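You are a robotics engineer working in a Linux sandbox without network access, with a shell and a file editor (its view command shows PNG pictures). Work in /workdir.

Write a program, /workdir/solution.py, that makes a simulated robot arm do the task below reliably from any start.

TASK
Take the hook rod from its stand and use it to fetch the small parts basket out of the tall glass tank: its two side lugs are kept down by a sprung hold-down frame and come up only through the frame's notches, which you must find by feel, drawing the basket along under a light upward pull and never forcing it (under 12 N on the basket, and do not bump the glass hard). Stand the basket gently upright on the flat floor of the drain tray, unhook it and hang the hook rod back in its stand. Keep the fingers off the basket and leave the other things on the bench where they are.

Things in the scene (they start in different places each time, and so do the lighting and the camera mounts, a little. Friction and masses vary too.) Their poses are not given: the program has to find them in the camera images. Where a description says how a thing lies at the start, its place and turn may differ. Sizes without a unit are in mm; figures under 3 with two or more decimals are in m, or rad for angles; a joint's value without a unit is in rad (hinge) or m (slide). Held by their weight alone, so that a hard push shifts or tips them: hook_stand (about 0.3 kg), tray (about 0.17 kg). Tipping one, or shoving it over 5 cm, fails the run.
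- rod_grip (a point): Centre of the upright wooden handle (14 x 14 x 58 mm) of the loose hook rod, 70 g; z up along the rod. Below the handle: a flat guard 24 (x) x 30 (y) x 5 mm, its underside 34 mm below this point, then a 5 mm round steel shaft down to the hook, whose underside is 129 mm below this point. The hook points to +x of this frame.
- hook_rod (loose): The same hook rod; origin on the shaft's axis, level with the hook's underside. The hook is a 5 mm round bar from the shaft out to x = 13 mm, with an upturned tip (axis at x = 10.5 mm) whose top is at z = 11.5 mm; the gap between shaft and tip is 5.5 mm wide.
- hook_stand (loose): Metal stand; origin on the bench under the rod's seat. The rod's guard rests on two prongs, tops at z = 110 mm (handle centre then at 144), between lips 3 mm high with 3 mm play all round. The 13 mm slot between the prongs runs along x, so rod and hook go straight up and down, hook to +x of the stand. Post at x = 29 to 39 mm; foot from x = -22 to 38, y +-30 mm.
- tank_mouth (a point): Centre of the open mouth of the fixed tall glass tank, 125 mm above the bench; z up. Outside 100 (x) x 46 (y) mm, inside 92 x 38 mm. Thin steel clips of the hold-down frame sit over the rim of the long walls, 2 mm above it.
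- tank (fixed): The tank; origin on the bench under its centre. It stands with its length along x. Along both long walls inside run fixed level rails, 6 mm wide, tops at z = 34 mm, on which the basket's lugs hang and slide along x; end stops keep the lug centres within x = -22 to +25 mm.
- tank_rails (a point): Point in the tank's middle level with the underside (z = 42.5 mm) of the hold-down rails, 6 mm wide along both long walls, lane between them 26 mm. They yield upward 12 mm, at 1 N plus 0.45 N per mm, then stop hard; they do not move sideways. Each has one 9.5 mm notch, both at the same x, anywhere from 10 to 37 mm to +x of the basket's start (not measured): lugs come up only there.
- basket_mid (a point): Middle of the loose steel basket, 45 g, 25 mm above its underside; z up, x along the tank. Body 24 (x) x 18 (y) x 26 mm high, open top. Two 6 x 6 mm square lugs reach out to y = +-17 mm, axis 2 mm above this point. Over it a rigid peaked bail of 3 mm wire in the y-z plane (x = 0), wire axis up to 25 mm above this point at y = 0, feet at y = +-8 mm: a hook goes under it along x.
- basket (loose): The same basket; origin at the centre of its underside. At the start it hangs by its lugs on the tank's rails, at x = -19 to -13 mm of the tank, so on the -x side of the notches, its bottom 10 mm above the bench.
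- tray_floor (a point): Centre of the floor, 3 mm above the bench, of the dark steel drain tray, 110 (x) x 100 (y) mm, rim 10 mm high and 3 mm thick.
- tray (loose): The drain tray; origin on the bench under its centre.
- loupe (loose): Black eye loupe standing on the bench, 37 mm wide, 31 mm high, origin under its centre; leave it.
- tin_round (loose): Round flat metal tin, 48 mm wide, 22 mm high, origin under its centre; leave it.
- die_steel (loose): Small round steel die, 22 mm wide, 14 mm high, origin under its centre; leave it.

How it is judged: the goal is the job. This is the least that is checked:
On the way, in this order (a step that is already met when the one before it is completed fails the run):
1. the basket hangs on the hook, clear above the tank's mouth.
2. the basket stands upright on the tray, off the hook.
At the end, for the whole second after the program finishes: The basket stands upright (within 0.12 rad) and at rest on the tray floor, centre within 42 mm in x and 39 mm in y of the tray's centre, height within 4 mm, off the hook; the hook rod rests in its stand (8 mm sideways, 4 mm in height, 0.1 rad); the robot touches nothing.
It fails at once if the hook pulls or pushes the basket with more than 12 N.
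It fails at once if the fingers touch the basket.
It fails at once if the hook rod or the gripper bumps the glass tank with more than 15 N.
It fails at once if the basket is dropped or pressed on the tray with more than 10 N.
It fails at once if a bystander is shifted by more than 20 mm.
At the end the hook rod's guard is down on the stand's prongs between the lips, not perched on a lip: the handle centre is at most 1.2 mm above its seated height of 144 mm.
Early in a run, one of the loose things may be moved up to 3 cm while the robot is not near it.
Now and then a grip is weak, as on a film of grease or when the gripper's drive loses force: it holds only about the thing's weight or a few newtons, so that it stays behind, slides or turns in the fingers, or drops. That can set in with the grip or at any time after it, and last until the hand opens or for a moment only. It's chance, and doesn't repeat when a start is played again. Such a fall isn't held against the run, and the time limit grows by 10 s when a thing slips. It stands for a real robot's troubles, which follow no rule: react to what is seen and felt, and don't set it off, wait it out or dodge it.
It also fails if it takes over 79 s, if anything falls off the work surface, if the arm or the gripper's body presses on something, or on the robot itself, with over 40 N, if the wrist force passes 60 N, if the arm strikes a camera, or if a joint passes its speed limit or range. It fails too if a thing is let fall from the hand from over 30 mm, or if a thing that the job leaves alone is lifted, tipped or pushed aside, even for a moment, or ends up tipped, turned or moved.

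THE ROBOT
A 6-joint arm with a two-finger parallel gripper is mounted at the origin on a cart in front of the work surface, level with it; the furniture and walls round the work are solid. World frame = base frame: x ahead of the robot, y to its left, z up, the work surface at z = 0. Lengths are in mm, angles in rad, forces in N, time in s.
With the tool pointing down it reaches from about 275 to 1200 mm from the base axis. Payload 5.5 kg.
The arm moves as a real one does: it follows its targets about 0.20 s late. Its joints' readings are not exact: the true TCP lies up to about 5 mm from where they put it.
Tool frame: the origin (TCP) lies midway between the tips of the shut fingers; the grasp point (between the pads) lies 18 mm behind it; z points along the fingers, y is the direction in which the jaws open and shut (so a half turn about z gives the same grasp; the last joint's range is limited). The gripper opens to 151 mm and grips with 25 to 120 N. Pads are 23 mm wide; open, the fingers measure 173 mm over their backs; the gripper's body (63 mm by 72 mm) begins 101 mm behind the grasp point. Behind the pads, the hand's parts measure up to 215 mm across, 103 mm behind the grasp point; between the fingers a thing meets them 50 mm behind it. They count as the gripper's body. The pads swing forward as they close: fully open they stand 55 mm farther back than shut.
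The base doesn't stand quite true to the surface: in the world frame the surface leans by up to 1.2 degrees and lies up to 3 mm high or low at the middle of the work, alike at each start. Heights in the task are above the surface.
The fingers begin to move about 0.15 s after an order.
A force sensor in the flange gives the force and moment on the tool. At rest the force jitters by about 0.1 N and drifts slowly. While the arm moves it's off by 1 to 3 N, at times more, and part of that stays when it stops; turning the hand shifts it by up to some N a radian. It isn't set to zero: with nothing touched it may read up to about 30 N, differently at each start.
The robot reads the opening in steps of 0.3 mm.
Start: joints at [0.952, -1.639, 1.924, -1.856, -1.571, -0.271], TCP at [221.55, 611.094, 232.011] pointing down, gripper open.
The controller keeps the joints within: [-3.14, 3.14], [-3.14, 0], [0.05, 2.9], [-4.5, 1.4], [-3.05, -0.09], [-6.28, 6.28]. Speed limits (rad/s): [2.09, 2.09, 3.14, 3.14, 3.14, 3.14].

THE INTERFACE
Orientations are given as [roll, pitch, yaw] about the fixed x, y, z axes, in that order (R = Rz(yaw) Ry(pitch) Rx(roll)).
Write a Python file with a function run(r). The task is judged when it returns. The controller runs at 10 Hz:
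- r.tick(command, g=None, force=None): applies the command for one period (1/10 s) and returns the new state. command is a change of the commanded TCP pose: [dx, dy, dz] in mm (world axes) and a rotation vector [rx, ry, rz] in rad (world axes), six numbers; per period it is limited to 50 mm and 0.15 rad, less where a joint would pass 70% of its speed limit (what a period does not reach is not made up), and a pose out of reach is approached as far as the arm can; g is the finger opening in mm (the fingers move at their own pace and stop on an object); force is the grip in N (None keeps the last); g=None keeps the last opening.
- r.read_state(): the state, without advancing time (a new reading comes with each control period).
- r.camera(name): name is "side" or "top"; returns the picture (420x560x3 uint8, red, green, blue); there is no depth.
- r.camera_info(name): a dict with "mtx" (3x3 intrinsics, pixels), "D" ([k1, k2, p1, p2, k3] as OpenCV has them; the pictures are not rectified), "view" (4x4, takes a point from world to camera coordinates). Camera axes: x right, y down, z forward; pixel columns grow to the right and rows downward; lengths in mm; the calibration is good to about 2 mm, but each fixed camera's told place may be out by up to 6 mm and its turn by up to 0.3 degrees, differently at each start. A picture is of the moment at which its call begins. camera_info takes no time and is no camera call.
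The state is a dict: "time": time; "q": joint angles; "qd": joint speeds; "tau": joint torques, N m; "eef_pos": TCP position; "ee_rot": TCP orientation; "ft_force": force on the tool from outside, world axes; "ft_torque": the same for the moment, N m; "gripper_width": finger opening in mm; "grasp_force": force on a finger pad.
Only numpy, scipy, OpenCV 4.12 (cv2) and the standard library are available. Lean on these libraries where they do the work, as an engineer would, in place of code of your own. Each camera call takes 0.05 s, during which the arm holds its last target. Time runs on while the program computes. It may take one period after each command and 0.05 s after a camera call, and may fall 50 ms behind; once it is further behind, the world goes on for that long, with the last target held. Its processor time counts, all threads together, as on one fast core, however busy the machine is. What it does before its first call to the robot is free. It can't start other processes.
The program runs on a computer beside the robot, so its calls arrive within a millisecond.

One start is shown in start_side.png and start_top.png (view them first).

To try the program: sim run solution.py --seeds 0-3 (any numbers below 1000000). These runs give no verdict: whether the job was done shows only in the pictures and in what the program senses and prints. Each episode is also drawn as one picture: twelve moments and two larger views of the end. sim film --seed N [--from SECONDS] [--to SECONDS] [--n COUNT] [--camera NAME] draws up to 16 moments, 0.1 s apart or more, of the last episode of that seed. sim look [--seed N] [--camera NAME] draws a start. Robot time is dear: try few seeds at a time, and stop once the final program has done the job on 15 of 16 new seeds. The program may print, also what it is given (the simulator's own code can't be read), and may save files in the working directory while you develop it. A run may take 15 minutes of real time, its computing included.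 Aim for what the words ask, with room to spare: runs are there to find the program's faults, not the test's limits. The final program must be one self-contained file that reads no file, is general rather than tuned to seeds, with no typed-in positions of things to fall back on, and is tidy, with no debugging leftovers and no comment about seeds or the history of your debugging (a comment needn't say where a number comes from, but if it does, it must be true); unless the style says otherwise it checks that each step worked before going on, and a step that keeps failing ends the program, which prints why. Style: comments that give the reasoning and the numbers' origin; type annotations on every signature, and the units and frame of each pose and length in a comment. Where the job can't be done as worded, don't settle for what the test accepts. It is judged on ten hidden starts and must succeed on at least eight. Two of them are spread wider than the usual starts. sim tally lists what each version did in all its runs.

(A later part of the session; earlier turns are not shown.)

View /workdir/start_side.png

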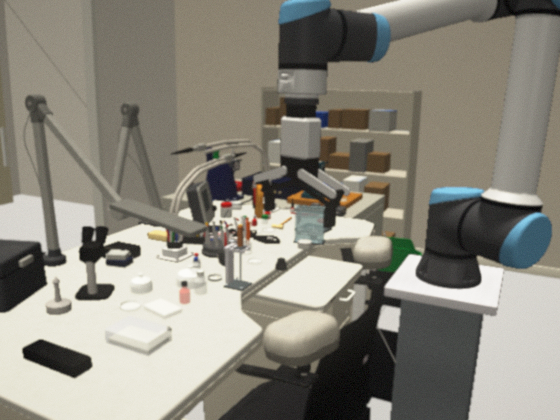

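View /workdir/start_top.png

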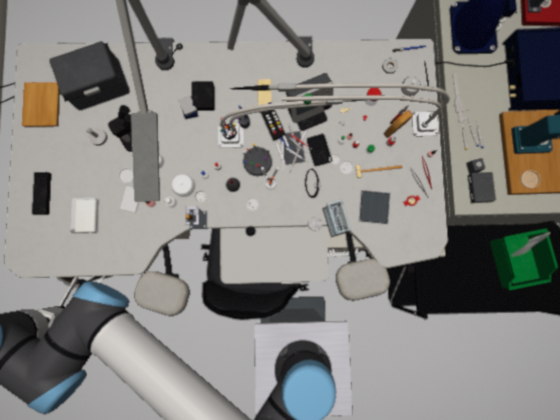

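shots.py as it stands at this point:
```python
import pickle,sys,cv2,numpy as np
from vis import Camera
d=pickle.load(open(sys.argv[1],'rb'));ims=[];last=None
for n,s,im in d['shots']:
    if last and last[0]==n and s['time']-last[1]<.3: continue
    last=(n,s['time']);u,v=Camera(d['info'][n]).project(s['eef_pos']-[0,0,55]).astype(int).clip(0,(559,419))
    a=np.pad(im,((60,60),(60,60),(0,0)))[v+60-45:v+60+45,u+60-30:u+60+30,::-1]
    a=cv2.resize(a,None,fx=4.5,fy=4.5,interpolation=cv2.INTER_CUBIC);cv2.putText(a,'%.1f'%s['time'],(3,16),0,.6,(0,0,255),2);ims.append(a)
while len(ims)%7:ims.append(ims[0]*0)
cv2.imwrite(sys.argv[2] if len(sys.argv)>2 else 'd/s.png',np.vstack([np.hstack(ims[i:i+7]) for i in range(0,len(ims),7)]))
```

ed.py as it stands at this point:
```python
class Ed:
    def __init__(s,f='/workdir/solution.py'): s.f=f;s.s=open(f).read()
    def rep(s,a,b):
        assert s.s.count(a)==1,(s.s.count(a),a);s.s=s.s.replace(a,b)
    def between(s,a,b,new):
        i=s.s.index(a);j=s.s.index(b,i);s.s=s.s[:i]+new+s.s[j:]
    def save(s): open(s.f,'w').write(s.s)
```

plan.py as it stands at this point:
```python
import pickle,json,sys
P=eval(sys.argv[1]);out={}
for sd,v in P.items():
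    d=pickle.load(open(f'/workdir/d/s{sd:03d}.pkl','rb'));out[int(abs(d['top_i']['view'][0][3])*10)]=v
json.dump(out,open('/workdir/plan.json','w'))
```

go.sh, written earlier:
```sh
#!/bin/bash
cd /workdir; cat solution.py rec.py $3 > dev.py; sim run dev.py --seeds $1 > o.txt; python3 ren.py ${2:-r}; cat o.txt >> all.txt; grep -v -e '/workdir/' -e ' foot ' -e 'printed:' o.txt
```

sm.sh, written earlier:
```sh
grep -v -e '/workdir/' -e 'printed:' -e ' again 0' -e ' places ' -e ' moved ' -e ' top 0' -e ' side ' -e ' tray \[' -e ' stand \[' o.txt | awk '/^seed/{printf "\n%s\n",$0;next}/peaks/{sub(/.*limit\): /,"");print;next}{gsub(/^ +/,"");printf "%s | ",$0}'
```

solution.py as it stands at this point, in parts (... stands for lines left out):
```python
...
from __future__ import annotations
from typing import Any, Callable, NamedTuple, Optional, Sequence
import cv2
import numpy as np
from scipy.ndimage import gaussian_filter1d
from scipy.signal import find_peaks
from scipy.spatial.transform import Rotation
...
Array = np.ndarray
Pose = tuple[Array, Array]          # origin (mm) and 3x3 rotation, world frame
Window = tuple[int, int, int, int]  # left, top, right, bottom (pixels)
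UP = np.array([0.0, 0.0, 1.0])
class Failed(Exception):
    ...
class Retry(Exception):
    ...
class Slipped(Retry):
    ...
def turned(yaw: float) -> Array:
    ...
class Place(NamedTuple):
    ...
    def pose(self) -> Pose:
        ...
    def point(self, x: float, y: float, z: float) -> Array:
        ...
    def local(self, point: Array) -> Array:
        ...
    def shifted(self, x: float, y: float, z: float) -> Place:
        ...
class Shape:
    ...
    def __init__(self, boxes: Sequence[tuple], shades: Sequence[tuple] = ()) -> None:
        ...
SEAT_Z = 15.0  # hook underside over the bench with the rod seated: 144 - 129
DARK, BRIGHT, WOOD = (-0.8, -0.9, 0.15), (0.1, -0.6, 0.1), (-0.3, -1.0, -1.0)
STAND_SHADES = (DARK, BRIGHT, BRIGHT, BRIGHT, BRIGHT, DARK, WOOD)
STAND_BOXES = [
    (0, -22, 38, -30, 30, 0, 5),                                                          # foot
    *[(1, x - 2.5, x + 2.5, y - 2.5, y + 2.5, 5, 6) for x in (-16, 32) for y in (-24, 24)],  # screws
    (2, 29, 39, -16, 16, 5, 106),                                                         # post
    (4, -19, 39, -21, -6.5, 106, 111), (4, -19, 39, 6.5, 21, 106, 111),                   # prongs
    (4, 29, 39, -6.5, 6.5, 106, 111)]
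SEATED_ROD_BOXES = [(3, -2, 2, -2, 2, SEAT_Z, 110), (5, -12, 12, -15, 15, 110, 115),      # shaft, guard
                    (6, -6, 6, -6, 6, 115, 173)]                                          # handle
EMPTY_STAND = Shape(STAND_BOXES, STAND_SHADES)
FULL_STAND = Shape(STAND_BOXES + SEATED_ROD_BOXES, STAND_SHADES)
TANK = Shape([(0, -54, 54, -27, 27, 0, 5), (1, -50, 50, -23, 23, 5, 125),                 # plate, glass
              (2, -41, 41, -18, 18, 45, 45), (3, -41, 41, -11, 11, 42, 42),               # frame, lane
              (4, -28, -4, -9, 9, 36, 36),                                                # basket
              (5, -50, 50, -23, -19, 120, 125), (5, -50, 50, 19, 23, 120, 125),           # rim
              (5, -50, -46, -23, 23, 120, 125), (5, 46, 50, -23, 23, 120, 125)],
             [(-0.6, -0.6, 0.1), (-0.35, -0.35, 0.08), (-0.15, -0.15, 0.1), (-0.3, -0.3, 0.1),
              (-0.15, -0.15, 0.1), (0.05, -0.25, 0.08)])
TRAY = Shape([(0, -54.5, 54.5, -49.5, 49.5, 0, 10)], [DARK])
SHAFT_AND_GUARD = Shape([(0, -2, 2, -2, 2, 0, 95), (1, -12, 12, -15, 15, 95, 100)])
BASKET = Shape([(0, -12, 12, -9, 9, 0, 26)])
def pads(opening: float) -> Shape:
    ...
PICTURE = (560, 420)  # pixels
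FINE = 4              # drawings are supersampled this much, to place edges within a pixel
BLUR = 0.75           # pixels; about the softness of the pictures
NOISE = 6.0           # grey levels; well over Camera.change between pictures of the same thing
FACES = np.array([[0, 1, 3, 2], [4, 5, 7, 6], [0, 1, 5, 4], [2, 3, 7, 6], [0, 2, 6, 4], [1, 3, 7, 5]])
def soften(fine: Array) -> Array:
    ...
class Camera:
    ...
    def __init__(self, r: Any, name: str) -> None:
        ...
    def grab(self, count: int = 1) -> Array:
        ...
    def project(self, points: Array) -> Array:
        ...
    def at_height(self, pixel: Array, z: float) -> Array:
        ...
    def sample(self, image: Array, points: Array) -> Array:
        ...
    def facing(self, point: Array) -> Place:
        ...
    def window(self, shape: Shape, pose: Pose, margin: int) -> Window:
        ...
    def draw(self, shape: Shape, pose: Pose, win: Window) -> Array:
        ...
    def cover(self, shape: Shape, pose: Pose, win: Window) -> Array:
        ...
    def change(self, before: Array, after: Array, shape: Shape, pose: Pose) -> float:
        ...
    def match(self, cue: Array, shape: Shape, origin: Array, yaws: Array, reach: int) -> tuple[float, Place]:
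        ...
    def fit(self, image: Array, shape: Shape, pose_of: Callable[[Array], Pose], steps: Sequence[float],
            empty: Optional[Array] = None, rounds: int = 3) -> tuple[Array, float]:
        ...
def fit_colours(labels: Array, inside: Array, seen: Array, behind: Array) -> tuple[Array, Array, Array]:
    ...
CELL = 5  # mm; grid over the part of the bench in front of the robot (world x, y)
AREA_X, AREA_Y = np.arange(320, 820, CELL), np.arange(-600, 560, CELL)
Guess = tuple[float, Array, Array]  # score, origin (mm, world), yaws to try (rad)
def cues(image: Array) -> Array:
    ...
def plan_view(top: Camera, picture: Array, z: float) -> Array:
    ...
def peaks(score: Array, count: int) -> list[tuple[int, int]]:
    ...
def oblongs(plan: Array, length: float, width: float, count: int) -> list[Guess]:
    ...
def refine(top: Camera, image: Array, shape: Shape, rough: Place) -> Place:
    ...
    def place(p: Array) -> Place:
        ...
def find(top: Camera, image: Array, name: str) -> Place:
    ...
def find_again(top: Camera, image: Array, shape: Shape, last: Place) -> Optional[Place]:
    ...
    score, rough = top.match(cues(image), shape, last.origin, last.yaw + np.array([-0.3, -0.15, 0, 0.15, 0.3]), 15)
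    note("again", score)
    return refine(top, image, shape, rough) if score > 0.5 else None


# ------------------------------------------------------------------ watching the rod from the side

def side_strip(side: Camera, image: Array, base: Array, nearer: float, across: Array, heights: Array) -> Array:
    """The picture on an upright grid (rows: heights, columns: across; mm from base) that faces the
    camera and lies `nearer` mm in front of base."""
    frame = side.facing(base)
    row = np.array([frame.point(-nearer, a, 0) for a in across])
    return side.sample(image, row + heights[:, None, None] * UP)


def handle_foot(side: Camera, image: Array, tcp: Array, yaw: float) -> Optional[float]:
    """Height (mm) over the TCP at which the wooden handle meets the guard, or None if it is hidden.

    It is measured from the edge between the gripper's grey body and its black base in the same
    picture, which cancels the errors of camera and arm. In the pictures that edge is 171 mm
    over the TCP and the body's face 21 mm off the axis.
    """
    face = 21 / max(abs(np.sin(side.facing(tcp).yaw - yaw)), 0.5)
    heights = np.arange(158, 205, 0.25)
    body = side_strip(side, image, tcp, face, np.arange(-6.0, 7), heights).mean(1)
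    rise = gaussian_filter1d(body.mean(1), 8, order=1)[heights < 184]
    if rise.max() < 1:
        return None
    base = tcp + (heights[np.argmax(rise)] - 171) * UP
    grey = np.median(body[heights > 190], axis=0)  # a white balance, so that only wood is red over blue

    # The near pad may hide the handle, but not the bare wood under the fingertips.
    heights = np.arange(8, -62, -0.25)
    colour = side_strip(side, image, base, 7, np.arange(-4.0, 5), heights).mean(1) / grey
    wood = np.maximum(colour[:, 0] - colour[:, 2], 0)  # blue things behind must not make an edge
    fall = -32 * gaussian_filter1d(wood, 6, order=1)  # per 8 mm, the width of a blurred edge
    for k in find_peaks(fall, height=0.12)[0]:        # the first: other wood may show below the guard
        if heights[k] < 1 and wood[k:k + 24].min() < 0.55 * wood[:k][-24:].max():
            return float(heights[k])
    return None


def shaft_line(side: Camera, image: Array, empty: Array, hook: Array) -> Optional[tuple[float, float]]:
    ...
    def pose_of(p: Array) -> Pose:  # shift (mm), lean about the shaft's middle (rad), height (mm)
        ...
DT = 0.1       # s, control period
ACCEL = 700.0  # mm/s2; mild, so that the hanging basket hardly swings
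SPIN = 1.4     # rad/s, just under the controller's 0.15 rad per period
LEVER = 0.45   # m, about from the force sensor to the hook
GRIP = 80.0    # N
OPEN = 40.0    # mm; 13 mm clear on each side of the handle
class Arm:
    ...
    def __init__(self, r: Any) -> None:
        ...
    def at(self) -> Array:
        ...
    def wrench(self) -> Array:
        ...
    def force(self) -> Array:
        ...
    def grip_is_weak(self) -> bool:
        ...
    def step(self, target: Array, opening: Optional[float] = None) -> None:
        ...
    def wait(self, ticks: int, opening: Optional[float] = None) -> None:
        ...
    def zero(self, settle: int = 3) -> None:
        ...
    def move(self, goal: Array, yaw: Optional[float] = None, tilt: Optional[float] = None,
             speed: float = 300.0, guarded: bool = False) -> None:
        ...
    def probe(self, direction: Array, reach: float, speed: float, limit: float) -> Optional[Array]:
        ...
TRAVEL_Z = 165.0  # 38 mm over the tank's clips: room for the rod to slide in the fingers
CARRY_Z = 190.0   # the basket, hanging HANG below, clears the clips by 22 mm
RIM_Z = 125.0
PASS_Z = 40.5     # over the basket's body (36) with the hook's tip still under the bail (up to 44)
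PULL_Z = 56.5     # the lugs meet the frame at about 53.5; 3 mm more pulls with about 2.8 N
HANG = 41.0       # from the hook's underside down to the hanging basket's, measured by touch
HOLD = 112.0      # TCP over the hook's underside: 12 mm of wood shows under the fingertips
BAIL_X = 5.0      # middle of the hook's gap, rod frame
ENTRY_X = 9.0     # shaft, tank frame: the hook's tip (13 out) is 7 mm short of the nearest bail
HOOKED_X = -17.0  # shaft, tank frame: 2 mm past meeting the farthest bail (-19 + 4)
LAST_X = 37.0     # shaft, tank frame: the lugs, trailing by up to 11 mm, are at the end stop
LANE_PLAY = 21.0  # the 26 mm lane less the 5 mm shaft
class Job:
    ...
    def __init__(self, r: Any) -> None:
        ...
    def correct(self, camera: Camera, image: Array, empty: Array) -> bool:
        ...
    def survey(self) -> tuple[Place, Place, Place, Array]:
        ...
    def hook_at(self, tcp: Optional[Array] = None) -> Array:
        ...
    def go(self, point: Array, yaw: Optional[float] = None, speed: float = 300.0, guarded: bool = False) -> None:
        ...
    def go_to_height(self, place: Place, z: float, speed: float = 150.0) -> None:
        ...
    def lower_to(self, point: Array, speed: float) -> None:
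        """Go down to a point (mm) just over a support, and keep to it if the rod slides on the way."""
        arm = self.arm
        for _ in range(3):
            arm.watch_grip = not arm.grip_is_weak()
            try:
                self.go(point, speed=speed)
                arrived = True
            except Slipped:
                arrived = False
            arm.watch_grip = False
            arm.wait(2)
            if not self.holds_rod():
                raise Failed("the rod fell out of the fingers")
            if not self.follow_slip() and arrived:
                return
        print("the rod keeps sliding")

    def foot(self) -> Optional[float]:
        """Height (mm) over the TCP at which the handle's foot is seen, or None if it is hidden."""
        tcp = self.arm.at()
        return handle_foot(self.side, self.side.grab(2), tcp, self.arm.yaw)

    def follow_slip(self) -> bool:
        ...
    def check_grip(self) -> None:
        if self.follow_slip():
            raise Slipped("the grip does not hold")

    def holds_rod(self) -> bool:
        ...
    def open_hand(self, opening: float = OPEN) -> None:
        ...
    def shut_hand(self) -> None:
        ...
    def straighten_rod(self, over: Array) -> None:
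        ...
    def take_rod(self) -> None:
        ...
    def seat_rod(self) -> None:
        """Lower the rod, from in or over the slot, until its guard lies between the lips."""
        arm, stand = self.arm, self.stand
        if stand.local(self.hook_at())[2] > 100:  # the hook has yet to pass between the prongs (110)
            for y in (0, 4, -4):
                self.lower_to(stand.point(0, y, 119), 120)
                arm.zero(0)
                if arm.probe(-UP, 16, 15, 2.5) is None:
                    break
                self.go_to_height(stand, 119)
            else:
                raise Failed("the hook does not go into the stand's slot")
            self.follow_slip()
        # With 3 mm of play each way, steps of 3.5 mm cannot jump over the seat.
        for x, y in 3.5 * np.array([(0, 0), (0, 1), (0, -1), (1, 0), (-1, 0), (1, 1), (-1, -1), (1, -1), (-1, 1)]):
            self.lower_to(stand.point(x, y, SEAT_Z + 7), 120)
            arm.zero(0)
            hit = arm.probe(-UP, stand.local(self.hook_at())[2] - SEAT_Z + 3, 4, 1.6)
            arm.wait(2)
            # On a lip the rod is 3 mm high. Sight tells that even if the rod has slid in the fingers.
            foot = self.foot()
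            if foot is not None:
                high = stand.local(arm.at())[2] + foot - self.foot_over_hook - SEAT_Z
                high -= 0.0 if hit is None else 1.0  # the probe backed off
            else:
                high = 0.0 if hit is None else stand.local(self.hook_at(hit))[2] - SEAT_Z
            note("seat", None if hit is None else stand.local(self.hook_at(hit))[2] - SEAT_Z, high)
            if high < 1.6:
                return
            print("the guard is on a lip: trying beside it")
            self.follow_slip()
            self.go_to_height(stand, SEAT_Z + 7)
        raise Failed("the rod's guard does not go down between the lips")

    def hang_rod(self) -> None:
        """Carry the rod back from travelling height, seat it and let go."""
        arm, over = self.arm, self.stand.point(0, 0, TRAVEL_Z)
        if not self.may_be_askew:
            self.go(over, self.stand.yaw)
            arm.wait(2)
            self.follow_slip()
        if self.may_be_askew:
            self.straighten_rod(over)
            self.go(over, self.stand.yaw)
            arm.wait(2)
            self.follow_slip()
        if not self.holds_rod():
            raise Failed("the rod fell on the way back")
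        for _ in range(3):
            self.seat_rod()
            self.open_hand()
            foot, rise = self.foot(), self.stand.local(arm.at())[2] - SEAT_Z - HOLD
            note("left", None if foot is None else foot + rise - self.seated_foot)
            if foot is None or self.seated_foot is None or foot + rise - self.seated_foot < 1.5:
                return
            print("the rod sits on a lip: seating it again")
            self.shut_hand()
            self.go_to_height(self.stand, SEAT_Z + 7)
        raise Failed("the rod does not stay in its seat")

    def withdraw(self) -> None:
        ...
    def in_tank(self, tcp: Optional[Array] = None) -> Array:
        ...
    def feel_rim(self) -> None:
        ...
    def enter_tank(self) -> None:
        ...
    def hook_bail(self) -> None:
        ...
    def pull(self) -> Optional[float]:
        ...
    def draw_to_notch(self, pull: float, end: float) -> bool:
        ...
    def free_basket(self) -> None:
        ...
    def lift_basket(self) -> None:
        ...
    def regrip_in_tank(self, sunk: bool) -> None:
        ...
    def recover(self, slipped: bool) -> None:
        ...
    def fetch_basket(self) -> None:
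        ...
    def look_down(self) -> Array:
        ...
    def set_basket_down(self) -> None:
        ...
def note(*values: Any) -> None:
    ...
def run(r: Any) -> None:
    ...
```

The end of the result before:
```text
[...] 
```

```bash
cd /workdir; python3 shots.py d/i015.pkl; python3 plot.py d/i015.pkl 15 40
```

View /workdir/d/s.png

View /workdir/d/p.png

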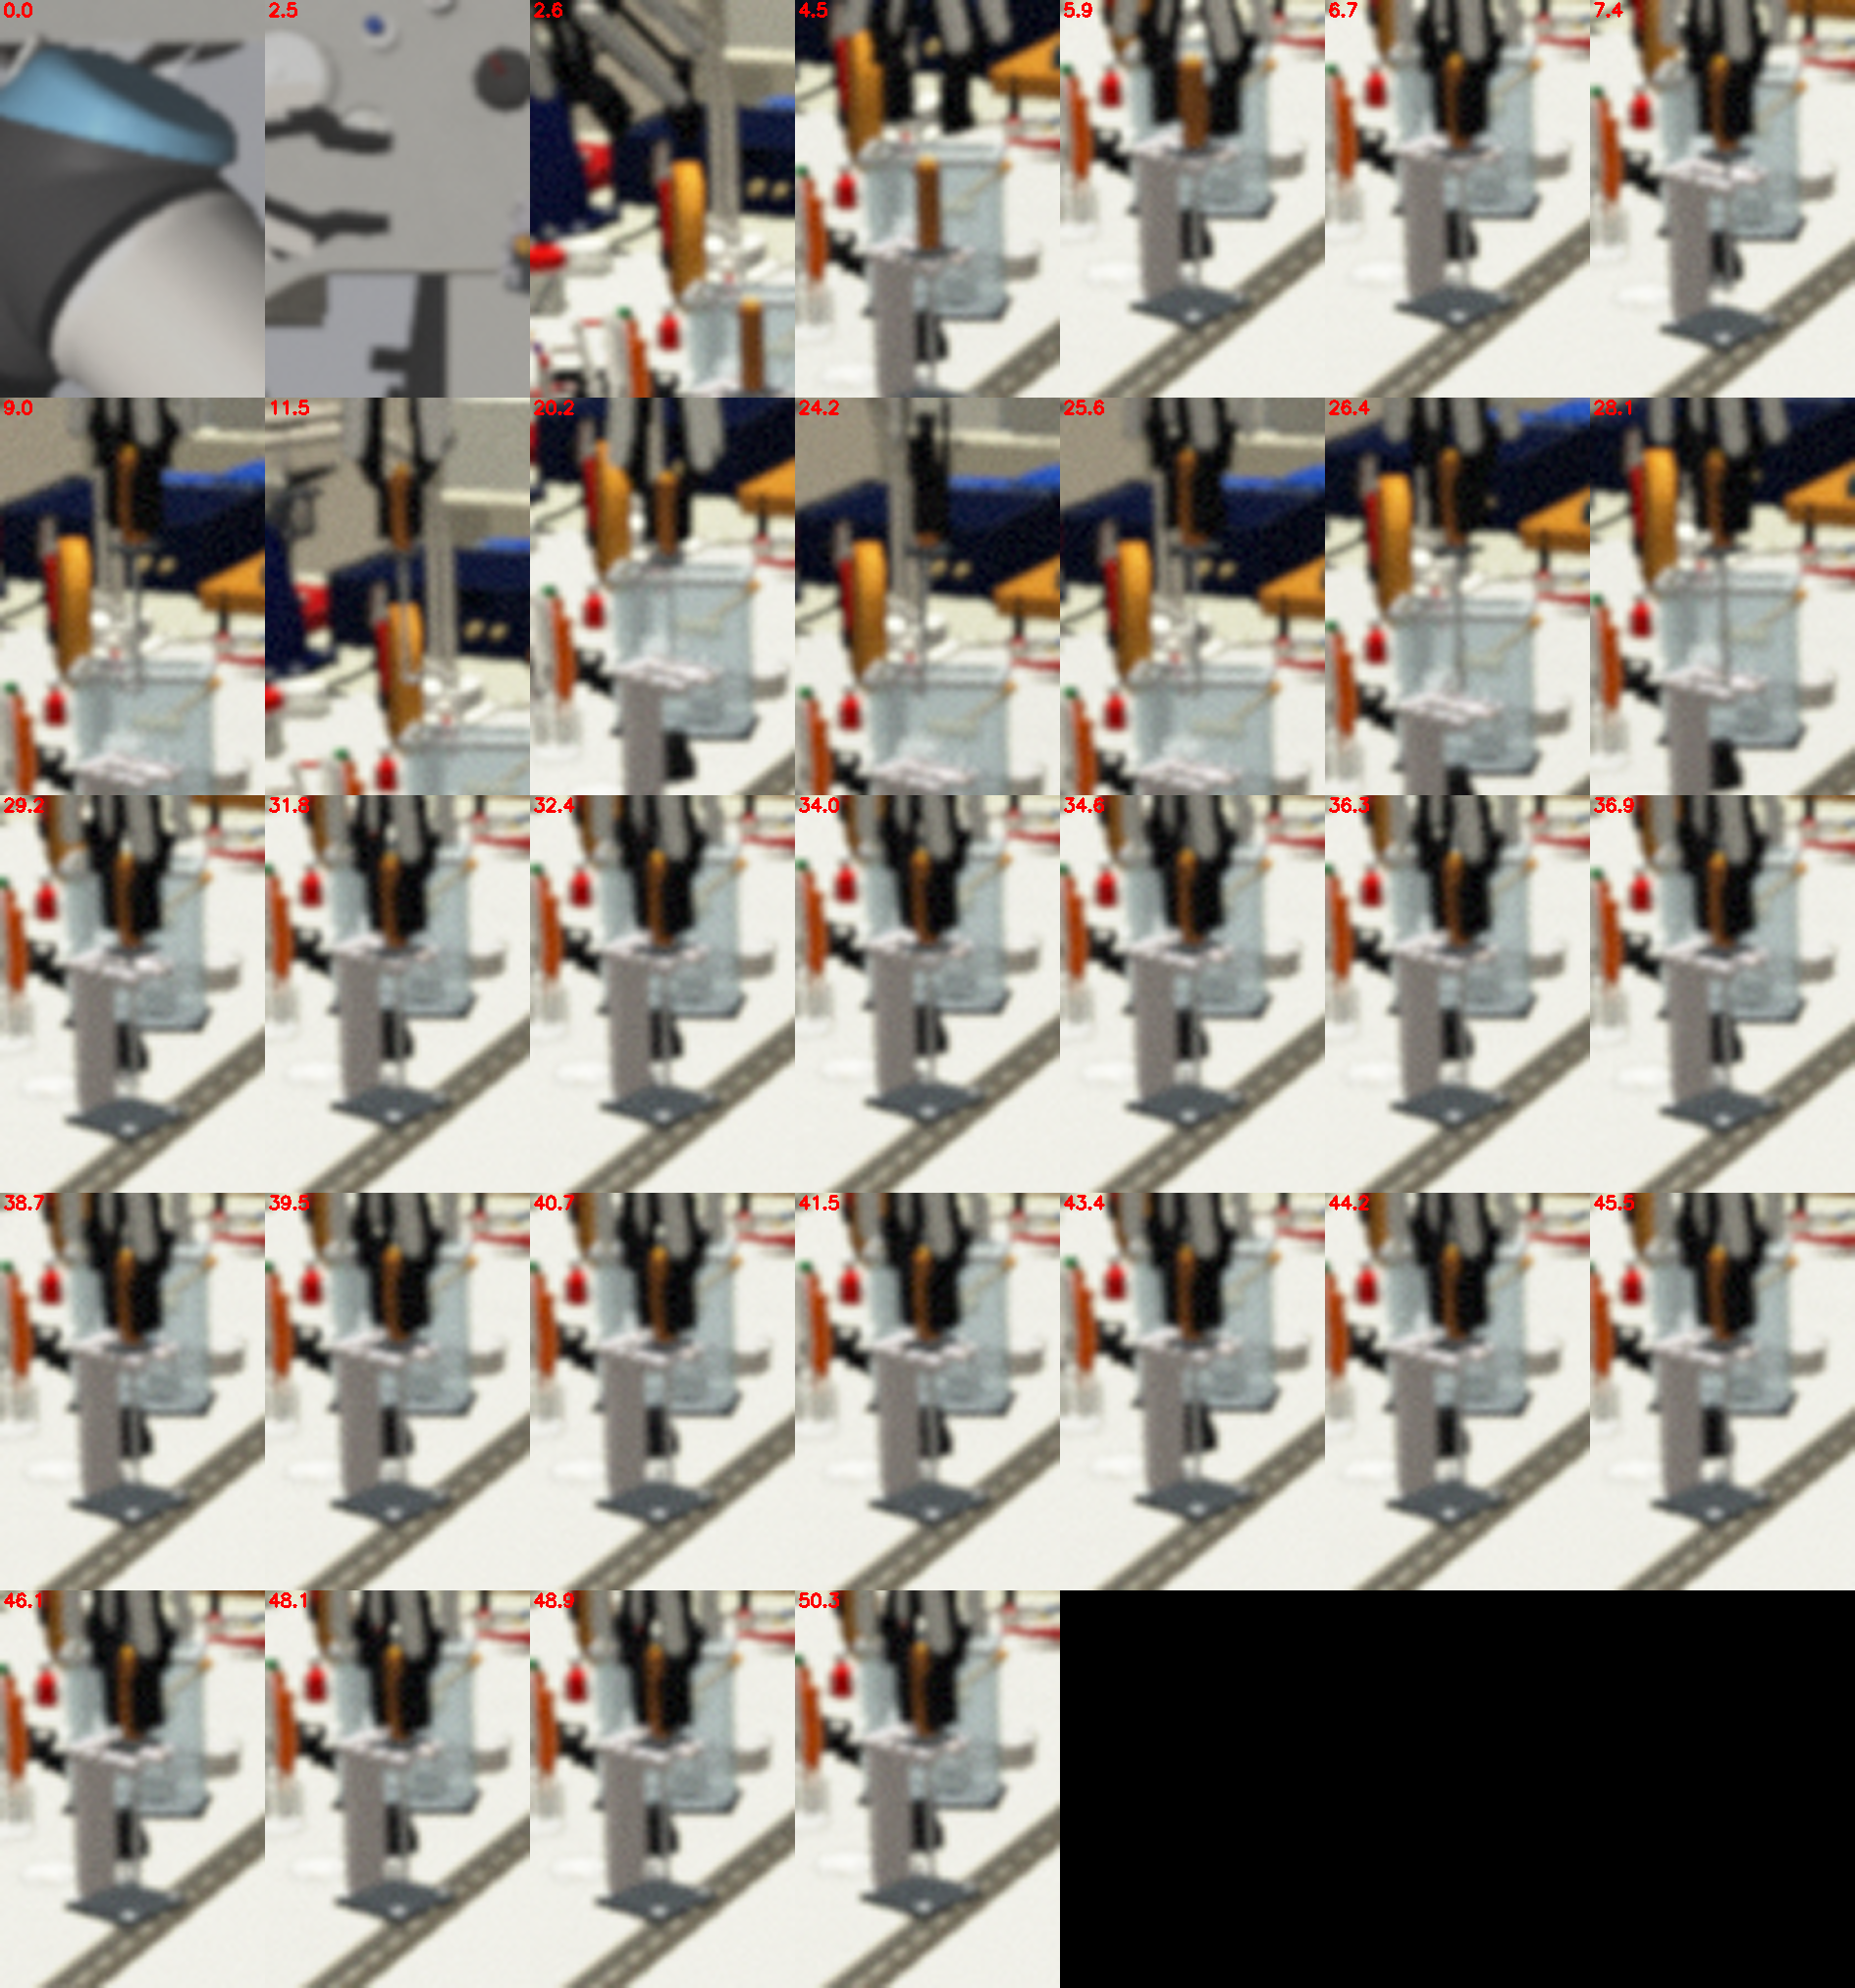

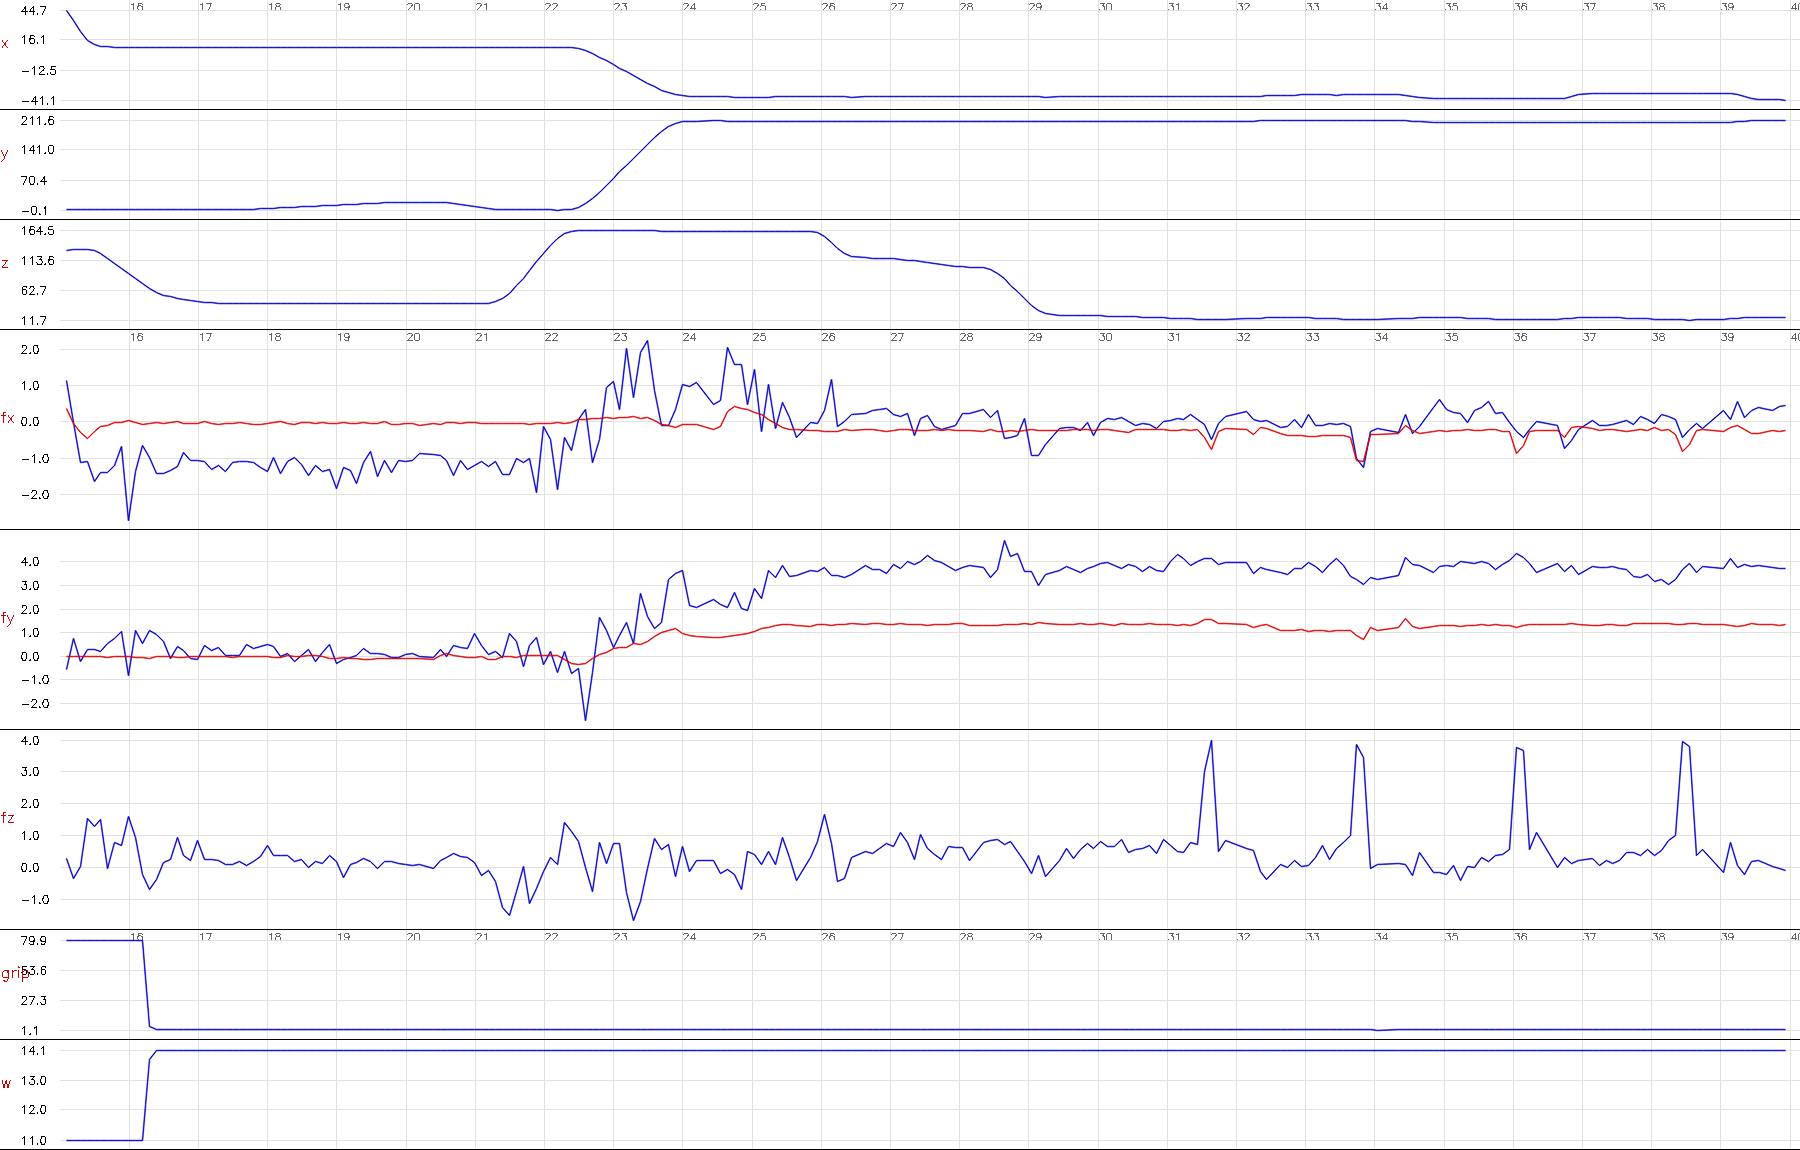

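```bash
cd /workdir; python3 - <<'E'
from ed import Ed
e=Ed()
e.between('def side_strip','def handle_foot','''def side_strip(side: Camera, image: Array, base: Array, nearer: float, across: Array, heights: Array,
               lean: Array = np.eye(3)) -> Array:
    """The picture on an upright grid (rows: heights, columns: leftward; mm from base) that faces
    the camera and lies `nearer` mm in front of base. lean rotates the grid about base."""
    row = np.array([(-nearer, a, 0.0) for a in across]) @ turned(side.facing(base).yaw).T
    return side.sample(image, base + (row + heights[:, None, None] * UP) @ lean.T)


''')
e.rep('def handle_foot(side: Camera, image: Array, tcp: Array, yaw: float) -> Optional[float]:','def handle_foot(side: Camera, image: Array, tcp: Array, yaw: float, tilt: float, aside: float) -> Optional[float]:')
e.rep('''    over the TCP and the body's face 21 mm off the axis.
''','''    over the TCP and the body's face 21 mm off the axis. yaw and tilt (rad) are the hand's; the
    rod is upright and lies `aside` (mm) along its own y from the TCP.
''')
e.rep('''    body = side_strip(side, image, tcp, face, np.arange(-6.0, 7), heights).mean(1)
''','''    lean = Rotation.from_rotvec(tilt * turned(yaw)[:, 0]).as_matrix()
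    body = side_strip(side, image, tcp, face, np.arange(-6.0, 7), heights, lean).mean(1)
''')
e.rep('base = tcp + (heights[np.argmax(rise)] - 171) * UP','base = Place(tcp, yaw).point(0, aside, heights[np.argmax(rise)] - 171)')
e.rep('self.side.grab(2), tcp, self.arm.yaw)','self.side.grab(2), tcp, self.arm.yaw, self.arm.tilt, self.hook[1])')
e.between('        # With 3 mm of play each way','    def hang_rod','''        # With 3 mm of play each way, steps of 3.5 mm cannot jump over the seat.
        highest = 0.0
        for x, y in 3.5 * np.array([(0, 0), (0, 1), (0, -1), (1, 0), (-1, 0), (0, 0),
                                    (1, 1), (-1, -1), (1, -1), (-1, 1)]):
            self.lower_to(stand.point(x, y, SEAT_Z + 7), 120)
            arm.zero(0)
            hit = arm.probe(-UP, stand.local(self.hook_at())[2] - SEAT_Z + 3, 4, 1.6)
            if hit is None:  # a weak grip lets the rod slide up unfelt
                self.follow_slip()
            high = stand.local(self.hook_at(hit))[2] - SEAT_Z
            highest = max(highest, high)
            note("seat", hit is None, high)
            # The seat is felt at 0.6 mm, since the grip pressed the rod down on it, and a lip 3 mm
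            # higher. After a slip only that difference is exact.
            if high < max(2.1, highest - 2):
                arm.wait(1)
                return
            print("the guard seems to be on a lip: trying beside it")
            self.go_to_height(stand, SEAT_Z + 7)
        raise Failed("the rod's guard does not go down between the lips")

''')
e.between('''            foot, rise = self.foot()''','''        raise Failed("the rod does not stay''','''            # Seen as before the first grip, the handle must be as low as it was then.
            self.hook = -HOLD * UP
            arm.move(self.stand.point(0, 0, SEAT_Z + HOLD), tilt=0.0, speed=60)
            arm.wait(3)
            foot = self.foot()
            high = 0.0 if foot is None or self.seated_foot is None else foot - self.seated_foot
            note("left", foot, high)
            if high < 1.5:
                return
            print("the rod sits on a lip: seating it again")
            self.shut_hand()
            self.follow_slip()
            self.hook = (3 - HOLD) * UP
            self.go_to_height(self.stand, SEAT_Z + 7)
''')
e.rep('''            self.follow_slip()
            self.hook = (3 - HOLD) * UP''','''            self.hook = (3 - HOLD) * UP''')
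e.save()
E
cat >> inj.py <<'E'
_ws=Job.hang_rod
def _hs(s):
    key=str(int(abs(REC.info['top']['view'][0][3])*10))
    if key in PLAN and PLAN[key][0]=='withdraw' : s.stand=s.stand.shifted(*PLAN[key][2][3:],0);print('stand estimate shifted')
    _ws(s)
Job.hang_rod=_hs
E
python3 plan.py "{12:('hook_bail',1.5,(13.985,0,1)),13:('enter_tank',1.0,(14.02,1,1)),15:('enter_tank',7.,(13.95,0,1)),14:('withdraw',9,(0,0,0,0,4)),16:('draw_to_notch',2.5,(13.9,0,0)),17:('withdraw',9,(0,0,0,-4.5,0))}"; ./go.sh 12-17 i inj.py >/dev/null; bash sm.sh | cut -c1-1900
```

```text

seed 12: ran (45.39 s, 0.79 s of it while the program computed)
{'wrist_N': 8.93, 'joint_speed': 0.42}
key 439 | 3.7 tank [0.73 0.08 0.14 0.18] | 6.5 foot0 -11.0 | 7.2 sag -0.25 | 8.8 sag -0.75 | 11.5 sag -0.5 | 14.8 rim 1.4 | 20.4 lane -0.58 22.0 | 21.0 sag -0.25 | 21.9 INJECT [13.985, 0, 1] | 25.8 pull [-15.52  -0.    56.47] 0.51 | 26.5 pull [-1.550e+01 -2.000e-02  5.848e+01] 0.23 | 27.2 pull [-1.549e+01 -1.000e-02  6.048e+01] 0.32 | 27.9 pull [-1.548e+01 -2.000e-02  6.248e+01] 0.29 | 28.0 sag 1.5 | 29.3 sag -1.25 | 31.1 sag -6.75 | the rod slid -7 mm in the fingers | 31.6 basket 1.02 | the hook came up empty: trying again | 32.0 sag None | 34.6 askew -30.23 -31.75 0.18 | 36.9 sag None | the rod gives way against the rail: trying again | 42.3 sag 16.25 | the rod slid 16 mm in the fingers | stopped: the fingers shut but the rod is not between them | lowgrip [22.1 22.2 22.3 22.4 22.5 22.6 22.7 22.8 22.9 23.  23.1 23.2 23.3 23.4 | 23.5 23.6 23.7 23.8 23.9 24.  24.1 24.2 24.3 24.4 24.5 24.6 24.7 24.8 | 24.9 25. ] | END t=44.0 | 
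seed 13: stopped at 30.87 s: the program stopped with an error, or used up its computing time (30.87 s, 0.68 s of it while the program computed)
{'wrist_N': 9.46, 'joint_speed': 0.45}
seed 14: stopped at 52.84 s: the program stopped with an error, or used up its computing time (52.84 s, 0.69 s of it while the program computed)
{'wrist_N': 8.95, 'joint_speed': 0.52}
seed 15: stopped at 31.68 s: the program stopped with an error, or used up its computing time (31.68 s, 0.88 s of it while the program computed)
{'wrist_N': 9.12, 'joint_speed': 0.41}
seed 16: stopped at 64.68 s: the program stopped with an error, or used up its computing time (64.68 s, 0.68 s of it while the program computed)
{'wrist_N': 9.34, 'joint_speed': 0.49}
seed 17: stopped at 49.53 s: the program stopped with an error, or used up its computing time (49.53 s, 0.58 s of it while the program computed)
{'wrist_N': 8.81, 'joint_speed': 0.4}
```

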